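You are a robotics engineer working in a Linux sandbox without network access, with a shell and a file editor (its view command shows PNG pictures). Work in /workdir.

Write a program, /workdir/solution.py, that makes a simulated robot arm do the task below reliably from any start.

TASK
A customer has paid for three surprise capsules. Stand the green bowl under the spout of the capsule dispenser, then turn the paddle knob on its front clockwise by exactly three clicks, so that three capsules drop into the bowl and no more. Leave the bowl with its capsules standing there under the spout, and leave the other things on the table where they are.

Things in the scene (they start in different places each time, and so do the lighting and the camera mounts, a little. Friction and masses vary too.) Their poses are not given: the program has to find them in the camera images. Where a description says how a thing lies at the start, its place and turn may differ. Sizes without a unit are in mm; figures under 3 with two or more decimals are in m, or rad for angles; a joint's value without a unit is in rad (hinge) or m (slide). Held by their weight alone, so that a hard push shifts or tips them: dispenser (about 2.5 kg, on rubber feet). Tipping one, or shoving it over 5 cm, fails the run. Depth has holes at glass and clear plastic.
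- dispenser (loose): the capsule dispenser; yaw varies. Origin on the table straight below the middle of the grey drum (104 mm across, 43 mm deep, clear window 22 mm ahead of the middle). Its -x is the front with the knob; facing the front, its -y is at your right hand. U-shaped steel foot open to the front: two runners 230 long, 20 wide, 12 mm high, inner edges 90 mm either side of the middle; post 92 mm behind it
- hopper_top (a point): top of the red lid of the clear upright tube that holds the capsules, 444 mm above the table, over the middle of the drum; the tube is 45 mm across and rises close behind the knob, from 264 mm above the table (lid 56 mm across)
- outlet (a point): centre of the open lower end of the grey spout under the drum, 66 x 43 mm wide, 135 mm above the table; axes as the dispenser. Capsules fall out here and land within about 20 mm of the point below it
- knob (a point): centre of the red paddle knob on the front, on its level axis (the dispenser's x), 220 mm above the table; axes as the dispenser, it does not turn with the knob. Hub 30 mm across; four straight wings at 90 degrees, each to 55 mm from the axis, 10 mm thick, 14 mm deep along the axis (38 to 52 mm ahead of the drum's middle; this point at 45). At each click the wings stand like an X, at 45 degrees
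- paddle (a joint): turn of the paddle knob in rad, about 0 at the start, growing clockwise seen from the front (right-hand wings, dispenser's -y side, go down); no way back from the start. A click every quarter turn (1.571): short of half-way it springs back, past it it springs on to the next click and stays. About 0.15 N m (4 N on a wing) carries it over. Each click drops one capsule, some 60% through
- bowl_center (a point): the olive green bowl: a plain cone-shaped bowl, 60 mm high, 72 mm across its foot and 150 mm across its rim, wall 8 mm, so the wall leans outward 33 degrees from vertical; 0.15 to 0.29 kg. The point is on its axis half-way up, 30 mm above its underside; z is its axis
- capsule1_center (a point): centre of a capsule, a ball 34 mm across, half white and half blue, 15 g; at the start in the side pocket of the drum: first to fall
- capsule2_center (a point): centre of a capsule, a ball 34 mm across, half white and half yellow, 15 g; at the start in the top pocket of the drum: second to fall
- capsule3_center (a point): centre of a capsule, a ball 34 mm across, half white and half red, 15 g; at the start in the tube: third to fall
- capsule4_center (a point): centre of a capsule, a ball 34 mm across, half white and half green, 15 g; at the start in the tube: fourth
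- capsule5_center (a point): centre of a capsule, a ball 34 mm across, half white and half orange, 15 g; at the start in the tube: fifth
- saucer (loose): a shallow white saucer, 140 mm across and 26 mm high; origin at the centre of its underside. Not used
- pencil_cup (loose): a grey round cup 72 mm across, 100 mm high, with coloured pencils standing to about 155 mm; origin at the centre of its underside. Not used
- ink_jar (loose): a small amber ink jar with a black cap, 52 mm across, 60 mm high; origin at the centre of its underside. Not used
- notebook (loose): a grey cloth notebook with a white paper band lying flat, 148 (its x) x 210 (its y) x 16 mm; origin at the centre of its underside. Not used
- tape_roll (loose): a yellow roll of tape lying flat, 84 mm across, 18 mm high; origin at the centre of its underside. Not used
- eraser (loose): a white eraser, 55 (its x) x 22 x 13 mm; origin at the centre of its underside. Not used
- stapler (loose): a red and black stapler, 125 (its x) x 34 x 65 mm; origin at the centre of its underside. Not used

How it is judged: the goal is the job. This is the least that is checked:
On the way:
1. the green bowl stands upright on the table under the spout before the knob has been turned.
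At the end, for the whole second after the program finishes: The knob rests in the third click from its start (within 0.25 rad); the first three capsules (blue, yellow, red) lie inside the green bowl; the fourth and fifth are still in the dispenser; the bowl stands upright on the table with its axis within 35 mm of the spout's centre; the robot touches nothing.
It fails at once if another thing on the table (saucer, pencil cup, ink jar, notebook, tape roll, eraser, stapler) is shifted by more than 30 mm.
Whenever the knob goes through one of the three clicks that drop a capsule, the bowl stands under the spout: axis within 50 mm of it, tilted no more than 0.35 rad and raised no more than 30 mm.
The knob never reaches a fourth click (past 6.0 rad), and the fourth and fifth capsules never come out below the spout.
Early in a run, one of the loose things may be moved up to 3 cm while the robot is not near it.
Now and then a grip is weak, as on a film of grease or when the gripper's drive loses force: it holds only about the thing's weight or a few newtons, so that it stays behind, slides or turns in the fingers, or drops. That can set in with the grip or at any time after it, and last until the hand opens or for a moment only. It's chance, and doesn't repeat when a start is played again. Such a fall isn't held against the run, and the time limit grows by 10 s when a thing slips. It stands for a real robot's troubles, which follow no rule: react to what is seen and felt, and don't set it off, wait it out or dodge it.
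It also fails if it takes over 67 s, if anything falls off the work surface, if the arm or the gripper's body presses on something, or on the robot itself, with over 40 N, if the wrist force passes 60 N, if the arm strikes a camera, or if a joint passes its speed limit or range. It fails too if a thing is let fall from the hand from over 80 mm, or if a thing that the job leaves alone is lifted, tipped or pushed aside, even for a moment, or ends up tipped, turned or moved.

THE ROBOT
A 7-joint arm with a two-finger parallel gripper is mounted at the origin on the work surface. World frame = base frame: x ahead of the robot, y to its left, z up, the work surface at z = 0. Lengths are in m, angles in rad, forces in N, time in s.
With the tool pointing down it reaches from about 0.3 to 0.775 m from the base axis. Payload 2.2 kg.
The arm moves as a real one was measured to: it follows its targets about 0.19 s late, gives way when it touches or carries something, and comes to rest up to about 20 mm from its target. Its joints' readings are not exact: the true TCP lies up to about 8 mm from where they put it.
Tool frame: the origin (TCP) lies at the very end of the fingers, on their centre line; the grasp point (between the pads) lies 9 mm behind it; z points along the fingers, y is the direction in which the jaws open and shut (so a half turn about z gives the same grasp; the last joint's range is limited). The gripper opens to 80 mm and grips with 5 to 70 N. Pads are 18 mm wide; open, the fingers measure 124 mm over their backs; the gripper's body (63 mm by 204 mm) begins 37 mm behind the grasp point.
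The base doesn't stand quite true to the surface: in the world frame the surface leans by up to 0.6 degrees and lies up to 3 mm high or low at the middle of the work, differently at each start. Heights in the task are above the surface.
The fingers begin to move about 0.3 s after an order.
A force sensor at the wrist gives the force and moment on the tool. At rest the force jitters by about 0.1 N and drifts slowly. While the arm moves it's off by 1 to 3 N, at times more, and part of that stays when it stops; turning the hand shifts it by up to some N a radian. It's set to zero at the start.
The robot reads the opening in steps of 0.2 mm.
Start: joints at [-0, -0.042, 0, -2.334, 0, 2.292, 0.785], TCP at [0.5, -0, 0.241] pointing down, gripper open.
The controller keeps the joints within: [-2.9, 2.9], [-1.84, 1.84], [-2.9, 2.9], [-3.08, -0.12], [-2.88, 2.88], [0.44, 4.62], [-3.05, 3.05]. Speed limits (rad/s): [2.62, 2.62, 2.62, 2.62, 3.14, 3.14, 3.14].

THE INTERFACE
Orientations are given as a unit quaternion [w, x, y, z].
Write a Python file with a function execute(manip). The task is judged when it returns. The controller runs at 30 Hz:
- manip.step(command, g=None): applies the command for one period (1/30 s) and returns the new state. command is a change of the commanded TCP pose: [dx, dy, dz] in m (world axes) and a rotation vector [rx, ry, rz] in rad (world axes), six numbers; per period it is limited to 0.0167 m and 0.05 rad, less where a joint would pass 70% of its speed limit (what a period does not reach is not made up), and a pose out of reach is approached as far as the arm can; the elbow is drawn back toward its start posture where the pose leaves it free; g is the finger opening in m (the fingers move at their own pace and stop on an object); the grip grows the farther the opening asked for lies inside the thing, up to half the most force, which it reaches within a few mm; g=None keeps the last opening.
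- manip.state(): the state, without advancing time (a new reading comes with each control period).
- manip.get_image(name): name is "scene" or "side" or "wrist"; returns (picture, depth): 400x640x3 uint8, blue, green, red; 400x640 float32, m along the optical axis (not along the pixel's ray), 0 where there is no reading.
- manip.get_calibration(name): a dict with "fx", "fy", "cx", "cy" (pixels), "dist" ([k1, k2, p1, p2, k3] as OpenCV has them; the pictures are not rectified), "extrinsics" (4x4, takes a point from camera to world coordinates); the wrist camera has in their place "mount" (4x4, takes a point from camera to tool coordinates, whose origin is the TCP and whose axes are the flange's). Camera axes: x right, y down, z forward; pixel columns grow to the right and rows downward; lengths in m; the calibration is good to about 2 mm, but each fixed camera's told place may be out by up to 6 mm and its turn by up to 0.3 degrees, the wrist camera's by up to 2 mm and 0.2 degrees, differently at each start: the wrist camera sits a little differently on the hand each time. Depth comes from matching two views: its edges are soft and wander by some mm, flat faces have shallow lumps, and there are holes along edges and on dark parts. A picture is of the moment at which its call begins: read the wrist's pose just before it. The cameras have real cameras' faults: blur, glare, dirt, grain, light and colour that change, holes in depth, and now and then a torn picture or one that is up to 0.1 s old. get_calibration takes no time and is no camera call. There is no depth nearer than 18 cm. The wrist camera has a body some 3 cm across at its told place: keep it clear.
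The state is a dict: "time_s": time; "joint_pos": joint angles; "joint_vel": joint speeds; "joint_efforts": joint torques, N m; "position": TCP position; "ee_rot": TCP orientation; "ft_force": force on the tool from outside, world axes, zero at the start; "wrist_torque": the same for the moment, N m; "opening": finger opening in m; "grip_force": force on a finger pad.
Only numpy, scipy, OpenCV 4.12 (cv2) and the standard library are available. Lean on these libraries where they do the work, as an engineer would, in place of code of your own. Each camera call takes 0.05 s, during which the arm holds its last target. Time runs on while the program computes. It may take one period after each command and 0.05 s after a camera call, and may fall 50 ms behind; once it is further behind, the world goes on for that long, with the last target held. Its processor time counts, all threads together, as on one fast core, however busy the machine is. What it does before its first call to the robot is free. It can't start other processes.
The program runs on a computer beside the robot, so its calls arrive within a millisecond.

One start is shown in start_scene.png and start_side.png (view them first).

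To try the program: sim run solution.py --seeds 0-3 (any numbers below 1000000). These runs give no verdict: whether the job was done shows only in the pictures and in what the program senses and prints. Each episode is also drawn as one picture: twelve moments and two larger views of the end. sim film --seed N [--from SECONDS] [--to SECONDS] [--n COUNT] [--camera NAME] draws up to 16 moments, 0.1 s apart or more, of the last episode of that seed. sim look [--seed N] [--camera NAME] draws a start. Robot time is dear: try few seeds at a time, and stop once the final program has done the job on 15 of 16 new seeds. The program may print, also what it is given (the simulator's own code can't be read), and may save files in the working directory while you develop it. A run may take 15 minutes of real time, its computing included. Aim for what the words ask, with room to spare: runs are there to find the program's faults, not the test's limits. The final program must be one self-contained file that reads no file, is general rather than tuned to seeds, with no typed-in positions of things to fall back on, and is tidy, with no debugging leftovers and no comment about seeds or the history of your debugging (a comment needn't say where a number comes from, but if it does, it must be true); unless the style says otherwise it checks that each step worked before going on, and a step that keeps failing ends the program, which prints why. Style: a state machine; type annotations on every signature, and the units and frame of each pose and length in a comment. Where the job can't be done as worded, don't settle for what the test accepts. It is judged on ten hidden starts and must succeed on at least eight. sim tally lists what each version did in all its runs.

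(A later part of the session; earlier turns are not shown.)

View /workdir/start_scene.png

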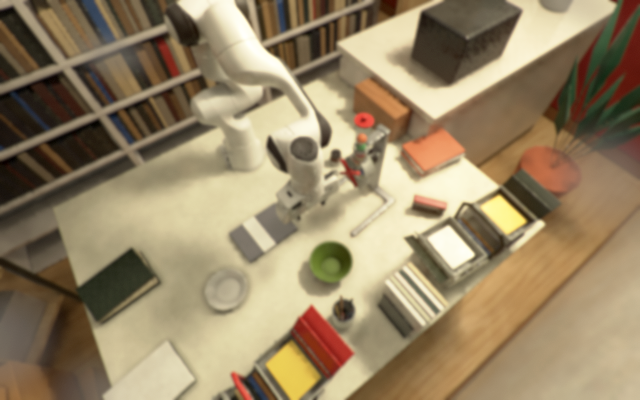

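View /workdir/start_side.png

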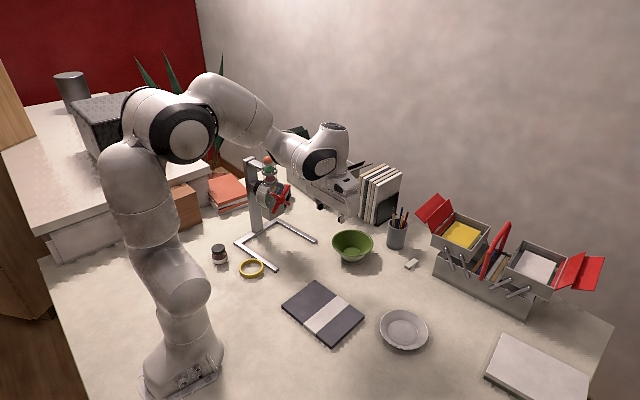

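```bash
cd /workdir/dev; cat > idn.py <<'E'
from plot import *
D=[load(k)['log'] for k in ('1454','2013','1631','6237')]
def run(w,gain,ret=False):
    errs=[];out=[]
    for L in D:
        sent=S.chain(S.HOME_JOINTS)[7];qc=S.HOME_JOINTS.copy();QC=[]
        q=np.array([l[2]['joint_pos'] for l in L])
        for l in L:
            sent=S.displaced(sent,l[0])
            f=S.chain(qc);J=S.jacobian(f);pull=gain*np.array(w)*(S.HOME_JOINTS-qc)
            qc=qc+pull+np.linalg.pinv(J)@(S.twist(f[7],sent)-J@pull);QC.append(qc)
        QC=np.array(QC);errs.append(np.abs(QC[:-5]-q[5:])[:,[0,2,4]].max());out.append((QC,q))
    return out if ret else np.array(errs)
if __name__=='__main__':
  for w in ([1]*7,[1]*6+[0],[1,1,1,1,0,0,0],[0,0,1,0,0,0,0],[1,0,1,0,0,0,0]):
    for g in (0,.003,.01,.03,.1):
        if g or w==[1]*7: print(w,g,run(w,g))
E
OMP_NUM_THREADS=1 python3 idn.py
```

```text
[1, 1, 1, 1, 1, 1, 1] 0 [0.241  0.6227 0.5655 0.1606]
[1, 1, 1, 1, 1, 1, 1] 0.003 [0.1593 0.4723 0.4054 0.1764]
[1, 1, 1, 1, 1, 1, 1] 0.01 [0.1721 0.3694 0.4619 0.1942]
[1, 1, 1, 1, 1, 1, 1] 0.03 [1.1064 2.6385 2.3093 0.1752]
[1, 1, 1, 1, 1, 1, 1] 0.1 [1.5805 2.6447 2.5708 0.1736]
[1, 1, 1, 1, 1, 1, 0] 0.003 [0.2085 0.5143 0.3198 0.1444]
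[1, 1, 1, 1, 1, 1, 0] 0.01 [0.189  0.4252 0.2498 0.1332]
[1, 1, 1, 1, 1, 1, 0] 0.03 [0.1861 0.4316 0.2696 0.1567]
[1, 1, 1, 1, 1, 1, 0] 0.1 [0.2543 0.4986 0.3302 0.2026]
[1, 1, 1, 1, 0, 0, 0] 0.003 [0.3829 0.5845 0.3653 0.2099]
[1, 1, 1, 1, 0, 0, 0] 0.01 [0.4111 0.571  0.3551 0.2548]
[1, 1, 1, 1, 0, 0, 0] 0.03 [0.4144 0.5764 0.3572 0.3682]
[1, 1, 1, 1, 0, 0, 0] 0.1 [0.4107 0.5748 0.3484 0.4458]
[0, 0, 1, 0, 0, 0, 0] 0.003 [0.349  0.5079 0.3332 0.1937]
[0, 0, 1, 0, 0, 0, 0] 0.01 [0.4174 0.3568 0.2597 0.2549]
[0, 0, 1, 0, 0, 0, 0] 0.03 [0.4377 0.2474 0.2411 0.357 ]
[0, 0, 1, 0, 0, 0, 0] 0.1 [0.4439 0.402  0.3944 0.4658]
[1, 0, 1, 0, 0, 0, 0] 0.003 [0.3792 0.6058 0.3712 0.2117]
[1, 0, 1, 0, 0, 0, 0] 0.01 [0.4089 0.6098 0.3646 0.2652]
[1, 0, 1, 0, 0, 0, 0] 0.03 [0.4132 0.6197 0.3673 0.3886]
[1, 0, 1, 0, 0, 0, 0] 0.1 [0.409  0.598  0.3529 0.4931]
```

```bash
cd /workdir/dev; cat > idn2.py <<'E'
from plot import *
D=[load(k)['log'] for k in ('1454','2013','1631','6237')]
A=[];B=[];rows=[]
for j,L in enumerate(D):
    q=np.array([l[2]['joint_pos'] for l in L]);v=np.array([l[2]['joint_vel'] for l in L])
    for i in range(len(L)):
        n=np.linalg.svd(S.jacobian(S.chain(q[i])))[2][-1];n*=np.sign(n[2])
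        A.append(n*(S.HOME_JOINTS-q[i]));B.append(n@v[i])
        if j==1 and i%30==0: print(round(L[i][2]['time_s'],1),q[i].round(2),n.round(2),round(n@v[i],3),round(A[-1].sum(),2),round(A[-1][:6].sum(),2))
A=np.array(A);B=np.array(B);x=np.linalg.lstsq(A,B,rcond=None)[0];print(x,np.std(B),np.std(A@x-B))
E
OMP_NUM_THREADS=1 python3 idn2.py
```

```text
0.0 [-0.   -0.03  0.   -2.33  0.    2.29  0.79] [-0.71 -0.    0.71  0.    0.03 -0.   -0.02] -0.0 -0.0 -0.0
1.2 [ 0.01 -0.37 -0.11 -2.58  0.52  2.34  0.8 ] [-0.66  0.03  0.64  0.03  0.3  -0.11 -0.22] -0.095 -0.05 -0.06
2.5 [ 0.06 -0.47 -0.16 -2.68  0.59  2.36  0.85] [-0.63  0.06  0.61  0.04  0.36 -0.16 -0.26] -0.047 -0.01 -0.03
3.5 [-0.2   0.03 -0.42 -2.15  0.42  2.15  0.51] [-0.7  -0.01  0.71 -0.   -0.03  0.01  0.02] 0.267 0.18 0.17
4.5 [-0.41  0.25 -0.3  -1.88  0.37  2.04  0.44] [-0.66 -0.05  0.71 -0.01 -0.2   0.06  0.13] 0.195 0.1 0.05
5.7 [-0.53  0.22 -0.19 -1.98  0.39  2.11  0.42] [-0.67 -0.03  0.71 -0.01 -0.18  0.05  0.12] 0.152 -0.09 -0.13
6.7 [-0.75  0.46  0.   -2.08  0.66  2.34  0.07] [-0.62 -0.01  0.65 -0.04 -0.35  0.16  0.21] 0.146 -0.08 -0.23
7.7 [-0.82  0.57  0.1  -2.05  0.67  2.43  0.05] [-0.59  0.02  0.6  -0.04 -0.43  0.18  0.26] 0.08 -0.09 -0.28
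8.7 [-0.86  0.56  0.14 -2.07  0.62  2.44  0.09] [-0.59  0.04  0.6  -0.04 -0.43  0.17  0.27] 0.077 -0.17 -0.36
9.7 [-0.89  0.52  0.18 -2.08  0.58  2.44  0.13] [-0.6   0.05  0.61 -0.04 -0.42  0.15  0.27] 0.071 -0.26 -0.43
10.7 [-0.9   0.33  0.26 -2.28  0.63  2.41  0.17] [-0.66  0.05  0.66 -0.03 -0.28  0.12  0.19] -0.022 -0.5 -0.61
11.7 [-0.5   0.01  0.48 -2.74  1.23  2.71  0.17] [-0.71  0.    0.71 -0.   -0.01  0.01  0.  ] -0.276 -0.68 -0.69
12.7 [-0.16 -0.    0.48 -2.77  1.58  2.86  0.16] [-0.71 -0.    0.71 -0.    0.   -0.    0.  ] -0.239 -0.45 -0.45
14.0 [-0.01  0.04  0.33 -2.74  1.56  2.85  0.11] [-0.71  0.01  0.71 -0.   -0.01  0.03  0.  ] -0.187 -0.24 -0.24
15.0 [ 0.01  0.27  0.22 -2.52  1.4   2.66 -0.07] [-0.69  0.04  0.69 -0.01 -0.13  0.16  0.04] -0.061 -0.0 -0.04
16.0 [ 0.05  0.33  0.23 -2.47  1.47  2.72 -0.09] [-0.68  0.05  0.68 -0.01 -0.14  0.2   0.04] -0.035 0.02 -0.01
17.0 [ 0.08  0.33  0.2  -2.49  1.51  2.72 -0.13] [-0.69  0.04  0.69 -0.01 -0.13  0.2   0.02] -0.034 0.02 0.0
18.0 [ 0.09  0.36  0.19 -2.47  1.53  2.71 -0.17] [-0.68  0.05  0.68 -0.   -0.13  0.22  0.01] -0.015 0.04 0.02
19.0 [ 0.09  0.24  0.13 -2.52  1.39  2.66 -0.06] [-0.69  0.02  0.7  -0.01 -0.11  0.15  0.04] -0.013 0.1 0.07
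20.0 [ 0.07 -0.51 -0.   -2.89  1.25  2.44 -0.87] [-0.66  0.01  0.64  0.03  0.23 -0.29 -0.12] -0.015 -0.37 -0.17
21.0 [ 0.06 -0.73 -0.04 -3.    1.21  2.41 -1.11] [-0.62  0.03  0.59  0.04  0.31 -0.38 -0.17] -0.015 -0.55 -0.22
22.1 [ 0.13 -0.55 -0.06 -2.96  1.42  2.45 -1.38] [-0.67  0.03  0.64  0.02  0.18 -0.33 -0.06] -0.037 -0.19 -0.06
23.1 [ 0.12  0.33 -0.07 -2.56  1.74  2.33 -2.01] [-0.7  -0.01  0.68  0.01 -0.08  0.2  -0.04] 0.118 0.16 0.26
24.1 [ 0.09  0.4   0.05 -2.5   1.85  2.37 -2.06] [-0.69  0.02  0.67  0.02 -0.08  0.23 -0.08] 0.105 -0.06 0.16
25.1 [ 0.14  0.45  0.12 -2.42  1.92  2.45 -2.02] [-0.68  0.04  0.67  0.03 -0.07  0.25 -0.11] -0.013 -0.2 0.1
26.1 [ 0.13  0.38  0.1  -2.45  1.87  2.46 -1.96] [-0.69  0.03  0.68  0.02 -0.07  0.22 -0.08] 0.046 -0.12 0.1
27.1 [ 0.01 -0.5   0.02 -2.89  1.29  2.38 -1.21] [-0.67  0.    0.64  0.02  0.21 -0.29 -0.1 ] 0.046 -0.43 -0.23
28.1 [-0.03 -0.69  0.03 -2.97  1.23  2.35 -1.13] [-0.64  0.    0.6   0.04  0.28 -0.37 -0.15] 0.001 -0.62 -0.33
29.4 [ 0.12 -0.53  0.03 -2.92  1.78  2.37 -1.56] [-0.68 -0.02  0.65 -0.02  0.08 -0.32  0.08] -0.183 0.1 -0.08
30.4 [ 0.18 -0.11 -0.01 -2.73  2.1   2.13 -1.9 ] [-0.7  -0.    0.71 -0.01  0.02 -0.06  0.03] -0.04 0.18 0.09
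31.4 [ 0.22 -0.14 -0.03 -2.76  2.12  2.13 -1.9 ] [-0.7  -0.    0.71 -0.01  0.02 -0.08  0.05] -0.058 0.24 0.11
32.4 [ 0.28 -0.   -0.   -2.64  2.21  2.17 -1.94] [-0.71 -0.    0.71 -0.    0.   -0.    0.  ] -0.008 0.2 0.19
33.4 [ 0.28 -0.   -0.   -2.64  2.22  2.18 -1.05] [-0.71 -0.    0.71 -0.    0.   -0.    0.  ] -0.009 0.2 0.2
34.4 [ 0.29 -0.   -0.   -2.64  2.23  2.19 -0.37] [-0.71 -0.    0.71 -0.    0.   -0.    0.  ] 0.001 0.2 0.2
35.4 [ 0.3  -0.01 -0.   -2.63  2.23  2.19  0.88] [-0.71 -0.    0.71 -0.    0.   -0.    0.  ] -0.002 0.21 0.21
36.4 [ 0.3  -0.01 -0.01 -2.63  2.23  2.2   1.51] [-0.71 -0.    0.71 -0.    0.   -0.    0.  ] 0.002 0.21 0.22
37.4 [ 0.3  -0.   -0.01 -2.63  2.23  2.2   2.72] [-0.71 -0.    0.71 -0.    0.   -0.    0.  ] -0.005 0.21 0.22
38.4 [ 0.25 -0.1  -0.08 -2.73  2.1   2.15  2.82] [-0.7   0.    0.71 -0.01  0.02 -0.06  0.03] -0.007 0.12 0.19
39.4 [ 0.22 -0.28 -0.04 -2.74  1.81  2.38  2.24] [-0.71  0.    0.68 -0.01  0.05 -0.17  0.05] -0.033 0.04 0.11
40.4 [ 0.21 -0.34 -0.01 -2.68  1.19  2.56  1.54] [-0.69  0.01  0.66  0.03  0.2  -0.2  -0.11] -0.067 0.06 -0.02
41.4 [ 0.21 -0.35 -0.08 -2.61  0.64  2.52  0.99] [-0.65  0.03  0.64  0.03  0.32 -0.13 -0.22] -0.062 0.07 0.03
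[-0.0124 -0.0621  0.6137  1.6952  0.4676  0.5518 -0.0584] 0.07566225432218128 0.04015357710850391
```

```bash
cd /workdir/dev; cat > idn3.py <<'E'
from idn import *
from scipy.optimize import least_squares
def res(x): return np.hstack([(QC[:-5]-q[5:])[::10,[0,2,4,6]].ravel() for QC,q in run(x,1/30,True)])
for w in ([0,0,.6,1.7,.5,.5,0],[0,0,1,0,0,0,0],[0,0,1,0,1,0,0],[0,0,1,0,.5,0,0],[0,0,.6,0,.6,.6,0],[0,.6,.6,.6,.6,.6,0],[0,0,.6,.6,.6,.6,0],[0,0,.5,.5,.5,.5,0]): r=res(np.array(w));print(w,r.std(),abs(r).max())
r=least_squares(res,[0,0,.6,1.7,.5,.5,0],max_nfev=8,diff_step=None);print(r.x,r.fun.std(),abs(r.fun).max())
E
OMP_NUM_THREADS=1 python3 idn3.py
```

```text
[0, 0, 0.6, 1.7, 0.5, 0.5, 0] 0.03429316514342118 0.22193051475259815
[0, 0, 1, 0, 0, 0, 0] 0.1384132734809522 0.4390474509003279
[0, 0, 1, 0, 1, 0, 0] 0.09176241215311859 0.7192261440210241
[0, 0, 1, 0, 0.5, 0, 0] 0.0786172349502046 0.2921239797642619
[0, 0, 0.6, 0, 0.6, 0.6, 0] 0.056210288837384735 0.3611348506797536
[0, 0.6, 0.6, 0.6, 0.6, 0.6, 0] 0.03861049403536036 0.2812793870926702
[0, 0, 0.6, 0.6, 0.6, 0.6, 0] 0.05272475294152759 0.3248818751698417
[0, 0, 0.5, 0.5, 0.5, 0.5, 0] 0.050919404763846696 0.29104623861266743
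[0.053  1.2176 0.5138 3.4914 0.5765 0.7087 0.0149] 0.02735443510423813 0.14569547800573004
```

```bash
cd /workdir/dev; cat > pc.py <<'E'
from plot import *
import re
for k in sys.argv[1:]:
    o=load(k);t=np.array([l[2]['time_s'] for l in o['log']]);sy=o['says']
    for i,(a,b) in enumerate(sy):
        if b=='PUSH':
            nx=[x for x in sy[i+1:] if 'short of' in x[1]]
            if not nx: continue
            c,txt=nx[0];x,y=map(float,re.findall(r'(-?\d+) mm',txt))
            L=[l for l in o['log'] if a<l[2]['time_s']<c]
            if len(L)<80: continue
            P=np.array([S.into(l[5],l[2]['position']) for l in L])*1e3;Z=np.array([S.into(np.linalg.inv(np.eye(4)),l[5][:3,:3].T@R.from_quat(l[2]['ee_rot'],scalar_first=True).as_matrix()[:,2]) for l in L])
            low=np.flatnonzero(P[:,2]<60);j=low[np.hypot(P[low,0],P[low,1]).argmin()]
            print(k,'tcp',P[j].round(1),'tilt',np.degrees(np.arccos(-Z[j,2])).round(),'bowl',-x,y,'behind',np.hypot(P[j,0]+x,P[j,1]-y).round(1),'model r',(S.wall_radius(P[j,2]/1e3)*1e3).round(1))
E
python3 pc.py 1454 2013 1631; python3 z.py 1454 33.4 36.5 3 | cut -c60-
```

```text
1454 tcp [-60.3   4.9  31. ] tilt 50.0 bowl -10.0 1.0 behind 50.5 model r 56.2
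2013 tcp [-58.7 -11.7  30.4] tilt 50.0 bowl -7.0 -0.0 behind 53.0 model r 55.7
1631 tcp [-60.7  -2.2  31.4] tilt 50.0 bowl -12.0 -4.0 behind 48.7 model r 56.4
1631 tcp [-57.4 -20.6  30.4] tilt 50.0 bowl -11.0 -3.0 behind 49.6 model r 55.7
-1. ] T [1.59 0.16 0.03] op 57.6 0.0 q7 164 tilt 85.4
-0.6] T [1.54 0.34 0.02] op 51.2 0.0 q7 159 tilt 84.1
-0.8] T [ 1.49  0.5  -0.  ] op 50.0 0.0 q7 153 tilt 82.1
.2 -1.4] T [ 1.41  0.67 -0.  ] op 50.0 0.0 q7 148 tilt 79.7
 -0.9 -0.4] T [1.29 0.82 0.  ] op 50.0 0.0 q7 142 tilt 77.2
 -0.7 -0.4] T [ 1.18  0.96 -0.  ] op 50.0 0.0 q7 136 tilt 74.7
 -0.8  0.2] T [ 1.04  1.09 -0.01] op 50.0 0.0 q7 130 tilt 72.2
 -0.6 -0.3] T [ 0.87  1.18 -0.01] op 50.0 0.0 q7 125 tilt 69.7
 -0.4 -0.5] T [ 0.71  1.27 -0.01] op 50.0 0.0 q7 119 tilt 67.3
 -0.9 -0.6] T [ 0.56  1.31 -0.02] op 50.0 0.0 q7 113 tilt 64.9
 -0.  -0.4] T [ 0.35  1.34 -0.01] op 50.0 0.0 q7 107 tilt 62.5
 -0.   0.4] T [ 0.19  1.35 -0.01] op 50.0 0.0 q7 102 tilt 60.2
 -0.4  0.2] T [ 0.02  1.31 -0.01] op 50.0 0.0 q7 96 tilt 57.8
 -0.7  0.7] T [-0.13  1.28 -0.01] op 50.0 0.0 q7 90 tilt 55.5
 -0.3  0.2] T [-0.29  1.2  -0.01] op 50.0 0.0 q7 85 tilt 53.1
 -0.5 -0.2] T [-0.42  1.12 -0.01] op 50.0 0.0 q7 79 tilt 50.8
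 -0.9 -0. ] T [-0.54  1.   -0.01] op 50.0 0.0 q7 74 tilt 48.5
 -1.   0.3] T [-0.65  0.91 -0.  ] op 50.0 0.0 q7 68 tilt 46.3
 -0.4  1.1] T [-0.7   0.77 -0.  ] op 50.0 0.0 q7 63 tilt 44.0
 -0.8  1.4] T [-0.77  0.66  0.  ] op 50.0 0.0 q7 57 tilt 41.7
  0.4  0.3] T [-0.82  0.51  0.01] op 50.0 0.0 q7 52 tilt 39.5
 -0.   0.8] T [-0.84  0.37 -0.01] op 50.0 0.0 q7 47 tilt 37.2
 -0.6  0.3] T [-0.82  0.26 -0.01] op 50.0 0.0 q7 41 tilt 35.0
0.2 0.1] T [-0.81  0.15 -0.02] op 50.0 0.0 q7 36 tilt 32.9
0.  0.5] T [-0.78  0.06 -0.01] op 50.0 0.0 q7 33 tilt 31.3
0.1 0.9] T [-0.75  0.01 -0.02] op 50.0 0.0 q7 30 tilt 30.2
 -0.1  1.1] T [-0.73 -0.02  0.  ] op 50.0 0.0 q7 29 tilt 29.7
0.2 0.6] T [-0.72 -0.02  0.  ] op 50.0 0.0 q7 28 tilt 29.4
0.  0.5] T [-0.73 -0.03  0.  ] op 50.0 0.0 q7 28 tilt 29.2
0.1 0.4] T [-0.72 -0.05  0.01] op 50.0 0.0 q7 28 tilt 29.1
0.3 0.3] T [-0.73 -0.04  0.01] op 50.0 0.0 q7 28 tilt 29.0
```

```bash
cd /workdir; python3 - <<'E'
s=open('solution.py').read()
def rep(a,b,n=1):
    global s
    assert s.count(a)>=1,a
    s=s.replace(a,b)
def between(a,b,new):
    global s
    i=s.index(a);j=s.index(b,i);s=s[:i]+new+s[j:]

rep("Solid((0.0, 0.0, -0.205), (0.055, 0.055, 0.090), axis=2),  # wrist","Solid((0.0, 0.0, -0.208), (0.050, 0.050, 0.092), axis=2),  # wrist")
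rep('''PAD_DEPTH = 0.009''','''FOREARM = np.array([(0.0, 0.0, -0.38), (0.0, 0.0, -0.30), (0.0, 0.0, -0.22), (0.0, 0.05, -0.15),
                    (0.0, 0.065, -0.075), (0.0, 0.07, 0.0), (0.0, 0.0, 0.0)])  # m, joint 5's frame
FOREARM_RADIUS = 0.068  # m, of the balls at those points
BASE_SKIN = Solid((0.0, 0.0, 0.2), (0.095, 0.095, 0.2), axis=2).surface(0.03)  # world, m
PAD_DEPTH = 0.009''')
rep('''JOINT_MARGIN = 0.06  # rad kept from the limits
''','''JOINT_MARGIN = np.array([0.1, 0.1, 0.1, 0.1, 0.1, 0.3, 0.06])  # rad kept from the limits
JOINT_FRICTION = np.array([0.004, 0.006, 0.002, 0.006, 0.010, 0.012, 0.015])  # rad a joint stays behind
ELBOW_PULL = np.array([0.0, 1.0, 0.5, 2.5, 0.55, 0.65, 0.0])  # 1/s: the controller's pull toward home
''')
rep("pull = 0.05 * (HOME_JOINTS - joints)","pull = 0.06 * ELBOW_PULL * (HOME_JOINTS - joints)")
rep('''            damped = rates @ rates.T + 1e-4 * np.eye(6)
            joints = joints + pull + rates.T @ np.linalg.solve(damped, error - rates @ pull)
''','''            joints = joints + pull + joint_change(rates, error - rates @ pull)
''')
rep('''def joint_path(''','''def joint_change(rates: Array, change: Array) -> Array:
    """Smallest joint change (rad) for a TCP change (m and rad, world axes), given the Jacobian."""
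    return rates.T @ np.linalg.solve(rates @ rates.T + 1e-4 * np.eye(6), change)


def joint_path(''')
rep('''        self.targets = deque(''','''        self.sliding = np.zeros(7)             # -1 to 1: the way each joint was last asked to move
        self.lead = np.zeros(6)                # m and rad, world axes, added to overcome friction
        self.targets = deque(''')
between('''        self.target = target
        self.targets.append(target)''','''        command /= max''','''        goal = frame_of(target)
        self.targets.append(target)
        if trimming:
            rates = jacobian(chain(self.state["joint_pos"]))
            asked = joint_change(rates, twist(frame_of(self.target), goal))
            self.sliding = np.clip(self.sliding + asked / 0.003, -1.0, 1.0)
            self.lead = rates @ (JOINT_FRICTION * self.sliding)
            past = np.array(self.targets)
            pace = np.linalg.norm((past[-1] - past[0]) * [1, 1, 1, 0.2, 0.2, 0.2]) / (8 * PERIOD)  # m/s
            due = frame_of(past[1:5].mean(axis=0))  # where the lagging arm should be by now
            self.trim += 0.10 / (1 + (pace / 0.08) ** 2) * twist(self.tool, due)
        self.target = target
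        command = twist(self.sent, displaced(goal, self.trim + self.lead))
''')
between('''    def halt(self)''','''

# ------------''','''    def halt(self) -> None:
        """Take back the part of the command that the lagging arm has not carried out yet."""
        self.target = np.concatenate([self.state["position"], self.targets[3][3:]])
        self.hold(0.2)
''')

between('''@dataclass
class Plan:''','''# ----------------------------------------------------------------------------- state machine''','''@dataclass
class Plan:
    """Tool frames (world) to pass through, and bowl frames (world) that must be clear as well."""
    cost: float  # m of clearance worth giving up to avoid this plan
    tools: list[Frame]
    bowls: list[Frame] = field(default_factory=list)
    side: int = 1  # where the camera is in a rim grip


class Obstacle:
    """Points (m, world) on something to keep clear of."""

    def __init__(self, points: Points) -> None:
        self.points = points
        self.tree = cKDTree(points)
        self.cache: dict[tuple[float, ...], Points] = {}

    def around(self, position: Array, radius: float) -> Points:
        """The points (m, world) within at least `radius` (m) of a position (m, world)."""
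        centre = np.round(position / 0.04) * 0.04
        key = (*centre, radius)
        if key not in self.cache:
            self.cache[key] = self.points[self.tree.query_ball_point(centre, radius + 0.035)]
        return self.cache[key]

    def hand_gap(self, tool: Frame, opening: float) -> float:
        """Clearance (m) of the hand at a tool frame (world) with the jaws at `opening` (m)."""
        local = into(tool, self.around(tool[:3, 3] - 0.13 * tool[:3, 2], 0.2))
        local = local[(np.abs(local[:, 0] - 0.02) < 0.10) & (np.abs(local[:, 1]) < 0.127) & (local[:, 2] < 0.025)]
        return float(distance_to(HAND + fingers(opening), local).min()) if len(local) else ROOM

    def bowl_gap(self, bowl: Frame) -> float:
        """Clearance (m) of the bowl at a bowl frame (world)."""
        local = into(bowl, self.around(bowl[:3, 3] + 0.03 * bowl[:3, 2], 0.11))
        return float(bowl_distance(local, hollow=False).min(initial=ROOM))


class Surroundings:
    """Clearance, up to ROOM, from the light things and from the sturdy ones, in the world frame.

    Where room is short, the light things get more of it: they must not be touched at all.
    """

    def __init__(self, table: Frame, dispenser: Frame, things: Points) -> None:
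        self.table = table
        self.light = Obstacle(things)
        self.sturdy = Obstacle(np.vstack([out_of(dispenser, DISPENSER_SKIN), BASE_SKIN]))

    @staticmethod
    def weighed(light: float, sturdy: float) -> float:
        """One clearance (m) from those (m) of the light and of the sturdy things."""
        return min(ROOM, light, sturdy + np.interp(sturdy, (-0.005, 0.005, ROOM), (0.0, 0.006, 0.0)))

    def hand_gap(self, tool: Frame, opening: float) -> float:
        """Clearance (m) of the hand at a tool frame (world) with the jaws at `opening` (m)."""
        over_table = into(self.table, out_of(tool, HAND_CORNERS))[:, 2].min()
        return self.weighed(self.light.hand_gap(tool, opening), min(over_table, self.sturdy.hand_gap(tool, opening)))

    def bowl_gap(self, bowl: Frame) -> float:
        """Clearance (m) of the bowl at a bowl frame (world), the table aside."""
        return self.weighed(self.light.bowl_gap(bowl), self.sturdy.bowl_gap(bowl))

    def forearm_gap(self, joints: Array) -> float:
        """Clearance (m) of the forearm, also from the hand, at joint angles (rad)."""
        frames = chain(joints)
        balls = out_of(frames[4], FOREARM)
        gaps = [each.tree.query(balls)[0].min() for each in (self.light, self.sturdy)]
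        return min(*gaps, distance_to(HAND[:2], into(frames[7], balls[:5])).min()) - FOREARM_RADIUS

    def best(self, plans: Iterable[Plan], opening: float, vet: Callable[[Plan], float]) -> tuple[Plan | None, float]:
        """The plan with the most clearance for its cost, and that clearance (m).

        The jaws are at `opening` (m).  `vet` is a slower test that gives a further clearance (m).
        """
        best, best_gap, best_score = None, -np.inf, -ROOM
        for plan in sorted(plans, key=attrgetter("cost")):
            if ROOM - plan.cost <= best_score:
                break
            tests = [partial(self.hand_gap, tool, opening) for tool in reversed(plan.tools)]
            tests[1:1] = [partial(self.bowl_gap, bowl) for bowl in reversed(plan.bowls)]
            gap = ROOM
            for test in tests + [partial(vet, plan)]:
                gap = min(gap, test())
                if gap - plan.cost <= best_score + 0.0005:
                    break
            else:
                best, best_gap, best_score = plan, gap, gap - plan.cost
        return best, best_gap


''')
rep("from itertools import product\n","from functools import partial\nfrom itertools import product\nfrom operator import attrgetter\n")

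rep("CLICK_TORQUE = 0.07 ","CLICK_TORQUE = 0.09 ")
rep('''PUSH_TILT = np.radians(50)  # rad from straight down
PUSH_HEIGHT = 0.038       # m above the table at which the fingertips meet the bowl
''','''PUSH_TILT = 0.85          # rad from straight down: under the rim, with the camera short of the knob
''')
rep('''        self.far_things = np.zeros((0, 3))   # m, table frame: other things, in the fixed cameras
''','''        self.far_error = np.zeros(3)  # the same in the wrist camera, less the above
        self.far_things = np.zeros((0, 3))   # m, table frame: other things, in the fixed cameras
''')
between('''    def follow_changes''','''    def look_closely''','''    def follow_changes(self, points: Points) -> None:
        """Update the dispenser and the other things from fixed-camera points (m, table frame)."""
        place, _ = fit_dispenser(points, self.from_afar, 0.004)
        change = place - self.from_afar
        if np.hypot(*change[:2]) > 0.007 or abs(change[2]) > 0.08:
            self.say(f"  the dispenser has been moved by {1000 * np.hypot(*change[:2]):.0f} mm")
            self.from_afar = place
            self.dispenser = self.table @ standing(place + self.far_error)
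        self.remember_far_things(points)

    def remember_far_things(self, points: Points) -> None:
        """Add the other things in fixed-camera points (m, table frame) to the map."""
        things = self.other_things(points + [*self.far_error[:2], 0.0], 0.012, 0.016)
        self.far_things = voxelled(np.vstack([self.far_things, things]), 0.010)

''')
rep("def remember_things","def remember_near_things");rep("self.remember_things(","self.remember_near_things(")
between('''    def reachable(''','''    def go_look''','''    def arm_gap(self, surroundings: Surroundings, plan: Plan) -> float:
        """Clearance (m) of the forearm at the end of a plan; minus infinity if it is out of reach."""
        route = self.arm.route(plan.tools)
        return -np.inf if route is None else surroundings.forearm_gap(route.joints[-1])

    def choose(self, plans: Iterable[Plan], opening: float, what: str,
               vet: Callable[[Surroundings, Plan], float] | None = None) -> Plan:
        """The best plan within reach with the jaws at `opening` (m)."""
        surroundings = self.surroundings()
        plan, gap = surroundings.best(plans, opening, partial(vet or self.arm_gap, surroundings))
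        if plan is None or gap < 0.0:
            raise Fault(f"there is no room to {what}")
        if gap < ROOM / 2:
            self.say(f"  only {1000 * gap:.0f} mm of room to {what}")
        return plan

    def travel(self, goal: Frame, opening: float, within: float | None = None) -> None:
        """Go to a tool frame (world), bending the way up or back from the dispenser if need be."""
        def gap(pose: Pose, joints: Array) -> float:
            tool = frame_of(pose)
            return min(surroundings.hand_gap(tool, opening), rim.hand_gap(tool, opening),
                       surroundings.forearm_gap(joints))

        self.arm.jaws = opening
        surroundings, rim = self.surroundings(), Obstacle(out_of(self.bowl, RIM_SKIN))
        direct = self.arm.route([goal])
        if direct is None:
            raise Fault("the arm cannot reach the next pose")
        wanted = min(gap(direct.poses[i], direct.joints[i]) for i in (0, -1)) - 0.002  # m
        middle = frame_of((direct.poses[0] + direct.poses[-1]) / 2)
        best, best_gap = [goal], -np.inf
        for up, back in ((0.0, 0.0), (0.05, 0.0), (0.0, 0.05), (0.05, 0.05), (0.12, 0.0), (0.0, 0.1), (0.12, 0.1)):  # m
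            way = [shift(*(-back * self.dispenser[:3, 0] + [0.0, 0.0, up])) @ middle, goal] if up or back else [goal]
            route = self.arm.route(way)
            least = -np.inf if route is None else min(map(gap, route.poses, route.joints))
            if least > best_gap:
                best, best_gap = way, least
            if least >= wanted:
                break
        if best_gap < min(wanted, 0.0):
            raise Fault("there is no clear way to the next pose")
        self.arm.move(best, FAST, within)

''')
rep('''CAPSULE_RADIUS = 0.017  # m
''','''RIM_SKIN = Solid((0.0, 0.0, BOWL_HEIGHT), (RIM_RADIUS, RIM_RADIUS, 0.0), axis=2).surface(0.015)  # bowl frame, m
CAPSULE_RADIUS = 0.017  # m
''')
rep('self.choose(plans, opening, 0.01, "look")','self.choose(plans, opening, "look")')
between('''    def lower(''','''    # ---- states''','''    def lower(self, tool: Frame) -> bool:
        """Move the hand slowly toward a lower tool frame (world); whether the bowl touched down."""
        def touched() -> bool:
            return self.arm.force[2] - hanging > 3.5 or not self.holding()

        hanging = self.arm.force[2]  # N
        return not self.arm.move([tool], 0.035, 0.003, touched)

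    def push_plans(self, offset: Array) -> list[Plan]:
        """Ways to push the bowl from its x, y (m, dispenser frame) to under the spout."""
        straight = np.arctan2(-offset[1], -offset[0])  # rad, dispenser frame
        line = self.dispenser @ turn(z=straight)       # its x axis runs through the bowl to the spout
        distance = np.hypot(*offset)                   # m
        plans = []
        for skew, tilt, height in product((0.0, 0.2, -0.2, 0.35, -0.35), (PUSH_TILT, 0.7), (0.034, 0.042)):  # rad, rad, m
            behind = wall_radius(height) - 0.005  # m from the bowl's axis when both fingertips touch it
            pusher = turn(z=skew) @ shift(-behind, 0.0, height) @ aimed(tilt)  # tool, bowl frame
            start, end = line @ shift(x=-distance) @ pusher, line @ pusher
            clear = shift(*-0.015 * (line @ turn(z=skew))[:3, 0]) @ start
            cost = 0.015 * abs(skew) + 0.02 * (PUSH_TILT - tilt) + 0.2 * (height - 0.034)
            plans.append(Plan(cost, [clear @ shift(z=-0.05), clear, start, line @ shift(x=-distance / 2) @ pusher, end],
                              [line @ shift(x=-distance / 2), line]))
        return plans

''')
rep('''        self.far_things = voxelled(self.other_things(points, 0.012, 0.016), 0.010)
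        return State.MEASURE_DISPENSER''','''        self.remember_far_things(points)
        return State.MEASURE_DISPENSER''')
rep('''        self.locate_dispenser(view)
        self.remember_near_things(view)
''','''        self.locate_dispenser(view)
        self.far_error = place_of(np.linalg.inv(self.table) @ self.dispenser) - self.from_afar
        self.far_error[2] = wrapped(self.far_error[2])
        self.far_things = self.far_things[self.far_things[:, 2] > 0.07]  # the low ones may have been moved
        self.remember_far_things(points)
        self.remember_near_things(view)
''')
rep('self.choose(plans, GRASP_OPENING, 0.003, "grasp the bowl")','self.choose(plans, GRASP_OPENING, "grasp the bowl")')
rep('self.choose(plans, BOWL_WALL, 0.005, "carry the bowl")','self.choose(plans, BOWL_WALL, "carry the bowl")')
between('''    def set_down(''','''    def check_bowl(''','''    def set_down(self) -> State:
        """Set the bowl down between the runners, where hand and bowl fit and it can be pushed on."""
        def vet(surroundings: Surroundings, plan: Plan) -> float:
            spot = tuple(np.round(into(self.dispenser, plan.bowls[-1][:3, 3])[:2], 4))
            if spot not in push_gaps:
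                _, gap = surroundings.best(self.push_plans(np.array(spot)), PUSH_OPENING,
                                           partial(self.arm_gap, surroundings))
                push_gaps[spot] = gap
            return min(push_gaps[spot], self.arm_gap(surroundings, plan))

        self.follow_changes(self.look_from_afar()[0])
        push_gaps: dict[tuple[float, ...], float] = {}  # m of clearance, by the bowl's x, y (m, dispenser frame)
        grip = rim_grip(self.side)
        here = frame_of(self.arm.target) @ np.linalg.inv(grip)  # bowl frame
        slope = np.array([-np.tan(WALL_LEAN), 0.0, 1.0])  # the way down runs parallel to the gripped wall
        plans = []
        for swing, slant in product((0.0, 0.35, -0.35, 0.7, -0.7, 1.05, -1.05, 1.3, -1.3), (0.0, 0.1, 0.2)):  # rad
            way = [turn(z=swing) @ shift(*up * slope) @ rocked(slant) for up in (0.05, 0.025, 0.0)]  # m
            for x, y in SET_DOWN_SPOTS:
                if -x * np.cos(swing) - y * np.sin(swing) > 0.025:  # else the hand is under the spout
                    flat = self.dispenser @ shift(x, y)
                    bowls = [flat @ step for step in way]
                    cost = 0.04 * np.hypot(x, y) + 0.1 * abs(y) + 0.003 * abs(swing) + 0.01 * abs(slant - 0.1)
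                    bowls.insert(0, displaced(here, twist(here, bowls[0]) / 2))
                    plans.append(Plan(cost, [bowl @ grip for bowl in bowls], bowls + [flat]))
        plan = self.choose(plans, RELEASE_OPENING, "set the bowl down", vet)
        self.carry_through(plan.tools[:2], 0.12)
        self.carry_through(plan.tools[2:3], CAREFUL, within=0.003)
        if not self.lower(shift(z=-0.012) @ plan.tools[3]):
            raise Fault("the bowl did not meet the table")
        self.arm.set_jaws(RELEASE_OPENING)
        self.bowl = plan.bowls[-1]
        self.back_off(0.05)
        self.pushes = 0
        return State.CHECK_BOWL

    def let_go(self) -> State:
        """After a failed grasp or a slip: put down what is still held and start over with the bowl."""
        if self.holding():
            drop = into(self.table, self.arm.tool[:3, 3])[2] - 0.036  # m down to the height of a grasp
            self.lower(shift(z=-max(drop, 0.0)) @ frame_of(self.arm.target))
        self.arm.set_jaws(GRASP_OPENING)
        self.back_off(0.06)
        self.arm.move([shift(z=0.08) @ frame_of(self.arm.target)], FAST, within=0.03)
        return State.MEASURE_BOWL

''')
rep('''TRIES = 3 ''','''SET_DOWN_SPOTS = list(product((-0.10, -0.08, -0.065, -0.055, -0.045, -0.035, -0.025, -0.015),
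                              (0.0, 0.015, -0.015, 0.03, -0.03, 0.04, -0.04)))  # m, dispenser x and y
TRIES = 3 ''')
between('''        self.pushes += 1
''','''    def clicks_in_range''','''        plan = self.choose(self.push_plans(self.bowl_offset()), PUSH_OPENING, "push the bowl")
        self.pushes += 1
        self.travel(plan.tools[0], PUSH_OPENING)
        try:
            self.arm.move(plan.tools[1:2], CAREFUL)
            self.arm.move(plan.tools[2:], 0.05, within=0.003)
            self.bowl = plan.bowls[-1]
        finally:
            self.back_off(0.05)
        return State.CHECK_BOWL

''')
rep("JOINT_HIGH[6] - JOINT_MARGIN - 0.05","JOINT_HIGH[6] - JOINT_MARGIN[6] - 0.05")
rep('self.choose(plans, SPANNER_OPENING, 0.0, "reach the knob")','self.choose(plans, SPANNER_OPENING, "reach the knob")')
rep('''                self.say(f"  quarter turn against {max(felt):.2f} N m")
                if max(felt) < CLICK_TORQUE:''','''                peak = max(felt) - max(felt[-1], 0.0)  # N m: a click rises and falls again
                self.say(f"  quarter turn against {peak:.2f} N m")
                if peak < CLICK_TORQUE:''')
open('solution.py','w').write(s)
E
cat > dev/mock.py <<'E'
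"""Kinematic mock with synthetic layouts and perfect perception: tests planning coverage only."""
import sys,time,io,contextlib; sys.path.insert(0,'..')
from common import *
import solution as S
from multiprocessing import Pool
o=pickle.load(open('data/v3.pkl','rb'))[0]
class M0:
    def state(s): return o['wrist'][2]
    def get_image(s,n): return o[n][0]
    def get_calibration(s,n): return o[n][1]
cam=S.Cameras(M0());P=np.vstack([cam.view(n).points for n in('scene','side')]);P=P[(P[:,2]>.012)&(P[:,2]<.3)]
STATIC=S.voxelled(P[((P[:,0]>.7)&(np.hypot(P[:,0]-.78,P[:,1]+.04)>.06))|(abs(P[:,1])>.48)],.01)
def layout(seed):
    r=np.random.default_rng(seed);U=r.uniform
    while 1:
        d=np.array([U(.40,.62),U(.11,.35),np.radians(U(55,135))]);D=S.standing(d)
        sk=S.out_of(D,S.DISPENSER_SKIN)
        if S.cKDTree(STATIC[:,:2]).query(sk[:,:2])[0].min()<.01: continue
        if S.distance_to(S.HAND,S.into(S.chain(S.HOME_JOINTS)[7],sk)).min()<.02: continue
        placed=[(d[:2],.075)];out={}
        for n,(x0,x1,y0,y1),rad,h in (('bowl',(.42,.63,-.42,.07),.075,.06),('saucer',(.39,.6,-.42,.03),.07,.026),('cup',(.71,.79,-.08,.0),.036,.1),('note',(.24,.39,-.35,-.08),.1,.016),('tape',(.23,.40,.04,.2),.042,.018),('ink',(.27,.37,.22,.33),.026,.06),('stap',(.59,.67,.28,.47),.04,.065)):
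            for t in range(60):
                c=np.array([U(x0,x1),U(y0,y1)])
                if all(np.hypot(*(c-p))>rad+q+.003 for p,q in placed) and np.hypot(*(sk[sk[:,2]<.1,:2]-c).T).min()>rad+.005: break
            else: break
            placed.append((c,rad));out[n]=(c,rad,h)
        else: return d,out
class M:
    def __init__(s): s.q=S.HOME_JOINTS.copy();s.sent=S.chain(s.q)[7];s.t=0;s.g=.08;s.Q=[s.q]*6;s.lim=9;s.clip=0;s.F=np.zeros(3);s.hold=False;s.T=np.zeros(3)
    def get_calibration(s,n): return o[n][1]
    def state(s):
        q=s.Q[-6];T=S.chain(q)[7]
        return dict(time_s=s.t,joint_pos=q,joint_vel=(s.Q[-5]-q)*30,position=T[:3,3],ee_rot=R.from_matrix(T[:3,:3]).as_quat(scalar_first=True),ft_force=s.F,wrist_torque=s.T,opening=max(s.g,.006),grip_force=35.)
    def step(s,c,g=None):
        if g is not None:s.g=g
        f=S.chain(s.q);J=S.jacobian(f);pull=S.ELBOW_PULL/30*(S.HOME_JOINTS-s.q)
        dq=pull+S.joint_change(J,S.twist(f[7],S.displaced(s.sent,c))-J@pull);k=np.abs(dq*30/(S.JOINT_SPEED/.55*.7)).max()
        qn=np.clip(s.q+dq/max(k,1),S.JOINT_LOW,S.JOINT_HIGH)
        s.sent=S.displaced(s.sent,c) if k<=1 else S.chain(qn)[7]
        s.clip+=k>1;s.q=qn;s.lim=min(s.lim,np.minimum(qn-S.JOINT_LOW,S.JOINT_HIGH-qn).min());s.Q=s.Q[-6:]+[qn];s.t+=1/30
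        return s.state()
def run(seed):
    S.JOINT_FRICTION[:]=0
    d,th=layout(seed);m=M();j=S.Job(m);j.dispenser=S.standing(d);j.bowl=S.shift(*th['bowl'][0]);msgs=[]
    pts=[S.Solid((*c,h/2),(r,r,h/2),axis=2).surface(.007) for n,(c,r,h) in th.items() if n!='bowl']
    j.near_things=np.vstack(pts);j.near_things=j.near_things[j.near_things[:,2]>.006];j.far_things=STATIC
    j.say=lambda t:msgs.append(t)
    j.look_closely=lambda:None;j.locate_dispenser=lambda v:None;j.locate_bowl=lambda v:True;j.remember_near_things=lambda v:None;j.follow_changes=lambda p:None
    j.look_from_afar=lambda:(None,None);j.survey=lambda:S.State.MEASURE_DISPENSER
    def md(): j.go_look(j.dispenser@S.shift(x=-.08),np.radians(30),(S.CLICK,-S.CLICK),.47,.044);return S.State.MEASURE_BOWL
    j.measure_dispenser=md;S.search_bowl=lambda g:j.bowl[:2,3];j.other_things=lambda p,a,b:p
    def lower(t): j.arm.move([S.shift(z=.012)@t],.035);return True
    j.lower=lower;S.CLICK_TORQUE=-1;S.count_capsules=lambda p:j.clicks
    j.look_closely=lambda:S.View(np.zeros((1,3)),np.zeros(1,bool),np.eye(4))
    ch=j.choose;spot=[]
    def choose(p,op,what,*a):
        t=time.process_time();pl=ch(p,op,what,*a)
        if 'set the' in what: spot.append((S.into(j.dispenser,pl.bowls[-1][:3,3])[:2].round(3),round(S.wrapped(S.yaw_of(pl.bowls[-2])-d[2]),2),round(time.process_time()-t,1)))
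        return pl
    j.choose=choose
    try: j.run();res='ok'
    except S.GiveUp as e: res='FAIL '+str(e)
    tape=S.into(j.dispenser,np.r_[th['tape'][0],0])[:2]
    return f"{seed} {res} t={m.t:.0f} d={d[:2].round(2)},{np.degrees(d[2]):.0f} tape={tape.round(2)} lim={m.lim:.2f} clip={m.clip} eng={msgs.count('ENGAGE_KNOB')} {spot[:1]} {list(dict.fromkeys(x.strip() for x in msgs if 'only' in x or 'fault' in x))}"
if __name__=='__main__':
    with Pool(4) as p:
        for r in p.imap(run,range(int(sys.argv[1]),int(sys.argv[2]))): print(r.replace('array','').replace('np.float64',''))
E
cd dev; time OMP_NUM_THREADS=1 OPENBLAS_NUM_THREADS=1 python3 mock.py 0 80
```

```text
0 ok t=32 d=[0.54 0.17],58 tape=[-0.18  0.25] lim=0.31 clip=0 eng=1 [(([-0.045, -0.   ]), (0.0), 1.8)] []
1 ok t=38 d=[0.51 0.34],67 tape=[-0.3   0.08] lim=0.35 clip=0 eng=1 [(([-0.065, -0.015]), (0.0), 6.1)] []
2 ok t=37 d=[0.46 0.18],120 tape=[0.02 0.21] lim=0.75 clip=0 eng=2 [(([-0.045, -0.   ]), (0.0), 1.7)] []
3 ok t=44 d=[0.42 0.17],119 tape=[-0.04  0.18] lim=0.06 clip=0 eng=1 [(([-0.1 ,  0.03]), (0.7), 11.5)] []
4 ok t=37 d=[0.42 0.26],85 tape=[-0.16  0.01] lim=0.28 clip=11 eng=1 [(([-0.045,  0.   ]), (0.0), 2.8)] ['only 8 mm of room to set the bowl down']
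5 ok t=35 d=[0.59 0.19],84 tape=[-0.05  0.28] lim=0.54 clip=0 eng=2 [(([-0.055, -0.   ]), (0.0), 2.0)] []
6 ok t=34 d=[0.52 0.19],85 tape=[-0.07  0.21] lim=0.15 clip=0 eng=1 [(([-0.055,  0.   ]), (0.0), 1.8)] []
7 ok t=41 d=[0.54 0.33],117 tape=[-0.08  0.3 ] lim=0.51 clip=0 eng=2 [(([-0.055, -0.   ]), (0.0), 2.2)] []
8 ok t=34 d=[0.47 0.35],80 tape=[-0.21  0.18] lim=0.27 clip=0 eng=1 [(([-0.08 ,  0.015]), (0.0), 3.4)] []
9 ok t=38 d=[0.59 0.18],103 tape=[0.07 0.21] lim=0.64 clip=0 eng=2 [(([-0.055, -0.   ]), (-0.35), 2.6)] []
10 ok t=33 d=[0.43 0.23],66 tape=[-0.18  0.05] lim=0.11 clip=0 eng=1 [(([-0.08,  0.  ]), (0.0), 1.8)] []
11 ok t=35 d=[0.43 0.23],103 tape=[-0.13  0.19] lim=0.16 clip=0 eng=1 [(([-0.055, -0.   ]), (0.0), 1.5)] []
12 ok t=39 d=[0.46 0.34],70 tape=[-0.26  0.06] lim=0.24 clip=0 eng=1 [(([-0.045, -0.03 ]), (0.0), 2.8)] ['only 11 mm of room to set the bowl down']
13 ok t=33 d=[0.42 0.22],120 tape=[-0.04  0.22] lim=0.07 clip=0 eng=1 [(([-0.065, -0.015]), (0.0), 2.5)] []
14 ok t=39 d=[0.58 0.2 ],111 tape=[0.09 0.23] lim=0.75 clip=0 eng=2 [(([-0.055, -0.   ]), (-0.35), 4.9)] []
15 ok t=33 d=[0.55 0.31],83 tape=[-0.22  0.14] lim=0.15 clip=0 eng=1 [(([-0.065,  0.   ]), (0.0), 1.5)] []
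16 ok t=35 d=[0.52 0.21],63 tape=[-0.22  0.19] lim=0.31 clip=0 eng=1 [(([-0.045,  0.   ]), (0.0), 1.3)] []
17 ok t=39 d=[0.59 0.15],100 tape=[-0.06  0.27] lim=0.75 clip=0 eng=2 [(([-0.08 ,  0.015]), (-0.35), 3.6)] []
18 ok t=31 d=[0.49 0.28],77 tape=[-0.18  0.22] lim=0.26 clip=0 eng=1 [(([-0.055,  0.   ]), (0.0), 1.8)] []
19 ok t=38 d=[0.49 0.33],77 tape=[-0.21  0.14] lim=0.28 clip=0 eng=1 [(([-0.055,  0.   ]), (0.0), 2.1)] []
20 ok t=35 d=[0.46 0.22],65 tape=[-0.2   0.11] lim=0.20 clip=0 eng=1 [(([-0.055,  0.   ]), (0.0), 1.6)] []
21 ok t=41 d=[0.57 0.26],112 tape=[0.03 0.23] lim=0.33 clip=8 eng=2 [(([-0.055,  0.015]), (-0.35), 4.6)] []
22 ok t=35 d=[0.48 0.16],62 tape=[-0.15  0.19] lim=0.27 clip=0 eng=1 [(([-0.055, -0.   ]), (0.0), 2.2)] []
23 ok t=35 d=[0.55 0.26],65 tape=[-0.3   0.15] lim=0.30 clip=0 eng=1 [(([-0.055,  0.   ]), (0.0), 2.3)] []
24 ok t=32 d=[0.47 0.21],101 tape=[-0.07  0.2 ] lim=0.10 clip=0 eng=1 [(([-0.065,  0.   ]), (0.0), 3.0)] ['only 9 mm of room to set the bowl down', 'only 9 mm of room to push the bowl']
25 ok t=37 d=[0.45 0.29],128 tape=[-0.06  0.18] lim=0.75 clip=0 eng=2 [(([-0.055, -0.   ]), (0.0), 2.7)] []
26 ok t=33 d=[0.51 0.17],60 tape=[-0.14  0.19] lim=0.31 clip=0 eng=1 [(([-0.055, -0.   ]), (0.0), 1.7)] []
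27 ok t=31 d=[0.55 0.19],65 tape=[-0.13  0.26] lim=0.26 clip=0 eng=1 [(([-0.055,  0.   ]), (0.0), 1.8)] []
28 ok t=33 d=[0.41 0.12],81 tape=[0.01 0.17] lim=0.29 clip=0 eng=1 [(([-0.055, -0.   ]), (0.0), 1.9)] []
29 ok t=35 d=[0.48 0.19],76 tape=[-0.11  0.18] lim=0.26 clip=0 eng=1 [(([-0.045,  0.   ]), (0.0), 1.4)] []
30 ok t=34 d=[0.45 0.21],62 tape=[-0.13  0.04] lim=0.14 clip=0 eng=1 [(([-0.045, -0.03 ]), (0.0), 2.5)] ['only 11 mm of room to set the bowl down']
31 ok t=43 d=[0.6  0.13],109 tape=[0.09 0.32] lim=0.75 clip=0 eng=2 [(([-0.065,  0.03 ]), (-0.35), 3.1)] []
32 ok t=34 d=[0.44 0.25],85 tape=[-0.21  0.03] lim=0.26 clip=0 eng=1 [(([-0.065,  0.   ]), (0.35), 2.5)] []
33 ok t=40 d=[0.5  0.25],128 tape=[-0.03  0.29] lim=0.32 clip=12 eng=2 [(([-0.055,  0.   ]), (0.0), 4.3)] []
34 ok t=37 d=[0.4  0.32],74 tape=[-0.17  0.01] lim=0.15 clip=0 eng=1 [(([-0.035, -0.04 ]), (0.7), 3.1)] ['only 6 mm of room to set the bowl down', 'only 6 mm of room to push the bowl']
35 ok t=44 d=[0.47 0.22],130 tape=[0.03 0.17] lim=0.05 clip=0 eng=2 [(([-0.1, -0. ]), (-0.35), 5.1)] []
36 ok t=37 d=[0.44 0.21],127 tape=[-0.01  0.21] lim=0.75 clip=0 eng=2 [(([-0.045, -0.   ]), (0.0), 2.4)] []
37 ok t=36 d=[0.55 0.27],61 tape=[-0.27  0.09] lim=0.34 clip=0 eng=1 [(([-0.065,  0.   ]), (0.0), 2.3)] []
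38 ok t=38 d=[0.51 0.17],113 tape=[0.01 0.2 ] lim=0.75 clip=0 eng=2 [(([-0.065,  0.   ]), (-0.35), 3.6)] []
39 ok t=36 d=[0.51 0.24],66 tape=[-0.25  0.15] lim=0.31 clip=0 eng=1 [(([-0.045,  0.   ]), (0.0), 1.4)] []
40 ok t=44 d=[0.56 0.28],130 tape=[0.1  0.32] lim=0.05 clip=19 eng=1 [(([-0.055,  0.015]), (-0.35), 7.3)] ['only 8 mm of room to carry the bowl', 'only 6 mm of room to reach the knob']
41 ok t=33 d=[0.58 0.31],83 tape=[-0.27  0.19] lim=0.11 clip=0 eng=1 [(([-0.065, -0.   ]), (0.0), 1.6)] []
42 ok t=36 d=[0.57 0.3 ],65 tape=[-0.35  0.2 ] lim=0.31 clip=0 eng=1 [(([-0.065,  0.   ]), (0.0), 2.0)] []
43 ok t=35 d=[0.58 0.25],73 tape=[-0.14  0.27] lim=0.19 clip=0 eng=1 [(([-0.065, -0.   ]), (0.0), 2.6)] []
44 ok t=36 d=[0.43 0.17],87 tape=[-0.11  0.16] lim=0.24 clip=22 eng=1 [(([-0.08,  0.  ]), (0.0), 2.2)] []
45 ok t=38 d=[0.53 0.24],116 tape=[-0.04  0.34] lim=0.75 clip=0 eng=2 [(([-0.055, -0.   ]), (0.0), 3.8)] []
46 ok t=34 d=[0.54 0.33],62 tape=[-0.38  0.13] lim=0.30 clip=0 eng=1 [(([-0.055, -0.   ]), (0.0), 2.2)] []
47 ok t=35 d=[0.56 0.29],92 tape=[-0.19  0.27] lim=0.60 clip=0 eng=2 [(([-0.055,  0.   ]), (0.0), 2.0)] []
48 ok t=33 d=[0.49 0.25],96 tape=[-0.19  0.22] lim=0.12 clip=0 eng=1 [(([-0.055, -0.   ]), (0.0), 2.1)] []
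49 ok t=35 d=[0.48 0.25],86 tape=[-0.22  0.14] lim=0.20 clip=0 eng=1 [(([-0.055,  0.   ]), (0.0), 1.9)] []
50 ok t=35 d=[0.42 0.17],58 tape=[-0.14  0.05] lim=0.14 clip=0 eng=1 [(([-0.045, -0.015]), (0.0), 1.8)] []
51 ok t=35 d=[0.45 0.3 ],72 tape=[-0.24  0.12] lim=0.25 clip=0 eng=1 [(([-0.055, -0.   ]), (0.0), 2.7)] []
52 ok t=35 d=[0.54 0.25],97 tape=[-0.02  0.3 ] lim=0.75 clip=0 eng=2 [(([-0.055,  0.   ]), (0.0), 2.8)] []
53 ok t=37 d=[0.47 0.23],115 tape=[-0.01  0.21] lim=0.75 clip=0 eng=2 [(([-0.055, -0.   ]), (0.0), 1.6)] []
54 ok t=37 d=[0.45 0.23],61 tape=[-0.17 -0.03] lim=0.22 clip=0 eng=1 [(([-0.055, -0.   ]), (-0.35), 1.2)] []
55 ok t=37 d=[0.42 0.3 ],92 tape=[-0.25  0.16] lim=0.24 clip=0 eng=1 [(([-0.055,  0.   ]), (0.0), 1.6)] []
56 ok t=36 d=[0.56 0.24],74 tape=[-0.16  0.25] lim=0.20 clip=0 eng=1 [(([-0.065, -0.   ]), (0.0), 1.4)] []
57 ok t=41 d=[0.55 0.22],122 tape=[0.07 0.17] lim=0.70 clip=0 eng=2 [(([-0.045,  0.03 ]), (-0.35), 5.7)] []
58 ok t=34 d=[0.47 0.32],74 tape=[-0.28  0.1 ] lim=0.31 clip=0 eng=1 [(([-0.045, -0.   ]), (0.0), 1.8)] []
59 ok t=37 d=[0.53 0.31],64 tape=[-0.32  0.11] lim=0.34 clip=0 eng=1 [(([-0.055, -0.   ]), (0.0), 1.4)] []
60 ok t=35 d=[0.58 0.12],65 tape=[-0.08  0.29] lim=0.20 clip=0 eng=1 [(([-0.055,  0.   ]), (0.0), 1.5)] []
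61 ok t=36 d=[0.48 0.3 ],109 tape=[-0.11  0.19] lim=0.75 clip=0 eng=2 [(([-0.08, -0.  ]), (0.0), 1.4)] []
62 ok t=39 d=[0.53 0.29],117 tape=[-0.05  0.37] lim=0.57 clip=0 eng=2 [(([-0.055,  0.   ]), (0.0), 1.9)] []
63 ok t=36 d=[0.52 0.35],71 tape=[-0.24  0.22] lim=0.31 clip=0 eng=1 [(([-0.065,  0.   ]), (0.0), 1.6)] []
64 ok t=37 d=[0.47 0.32],62 tape=[-0.21  0.06] lim=0.14 clip=0 eng=1 [(([-0.045, -0.03 ]), (0.0), 2.6)] []
65 ok t=36 d=[0.41 0.23],85 tape=[-0.17 -0.  ] lim=0.29 clip=0 eng=1 [(([-0.065, -0.   ]), (0.0), 1.3)] []
66 ok t=39 d=[0.54 0.22],123 tape=[0.04 0.3 ] lim=0.73 clip=0 eng=2 [(([-0.045,  0.   ]), (0.0), 3.4)] []
67 ok t=36 d=[0.47 0.25],90 tape=[-0.16  0.2 ] lim=0.20 clip=0 eng=1 [(([-0.055,  0.   ]), (0.35), 2.0)] []
68 ok t=35 d=[0.51 0.31],109 tape=[-0.07  0.18] lim=0.75 clip=0 eng=2 [(([-0.055,  0.   ]), (0.0), 1.4)] []
69 ok t=39 d=[0.53 0.24],124 tape=[0.04 0.19] lim=0.75 clip=0 eng=2 [(([-0.055,  0.015]), (0.0), 3.0)] []
70 ok t=36 d=[0.48 0.28],81 tape=[-0.16  0.18] lim=0.24 clip=0 eng=1 [(([-0.055,  0.   ]), (0.0), 1.5)] ['only 10 mm of room to carry the bowl']
71 ok t=39 d=[0.46 0.24],116 tape=[-0.01  0.25] lim=0.36 clip=2 eng=2 [(([-0.055,  0.   ]), (0.0), 1.7)] []
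72 ok t=32 d=[0.58 0.11],74 tape=[-0.05  0.34] lim=0.11 clip=0 eng=1 [(([-0.055, -0.   ]), (0.0), 1.4)] []
73 ok t=37 d=[0.51 0.18],76 tape=[-0.13  0.24] lim=0.22 clip=14 eng=1 [(([-0.08, -0.  ]), (0.0), 2.8)] []
74 ok t=35 d=[0.55 0.25],97 tape=[-0.03  0.3 ] lim=0.67 clip=0 eng=2 [(([-0.055, -0.   ]), (0.0), 1.0)] []
75 ok t=32 d=[0.45 0.15],108 tape=[0.09 0.18] lim=0.07 clip=0 eng=1 [(([-0.045,  0.   ]), (0.0), 1.6)] []
76 ok t=43 d=[0.41 0.19],109 tape=[-0.04  0.18] lim=0.06 clip=0 eng=1 [(([-0.08, -0.  ]), (0.7), 5.5)] []
77 ok t=35 d=[0.57 0.24],75 tape=[-0.14  0.29] lim=0.18 clip=0 eng=1 [(([-0.065,  0.   ]), (0.0), 0.7)] []
78 ok t=34 d=[0.49 0.33],96 tape=[-0.13  0.16] lim=0.11 clip=0 eng=1 [(([-0.055, -0.   ]), (0.0), 1.4)] []
79 FAIL LET_GO failed 3 times: the arm cannot reach the next pose t=21 d=[0.6  0.13],129 tape=[0.27 0.25] lim=0.32 clip=14 eng=0 [] ['fault: there is no room to set the bowl down', 'fault: the arm cannot reach the next pose']

real	3m3.473s
user	11m18.762s
sys	0m1.710s
```

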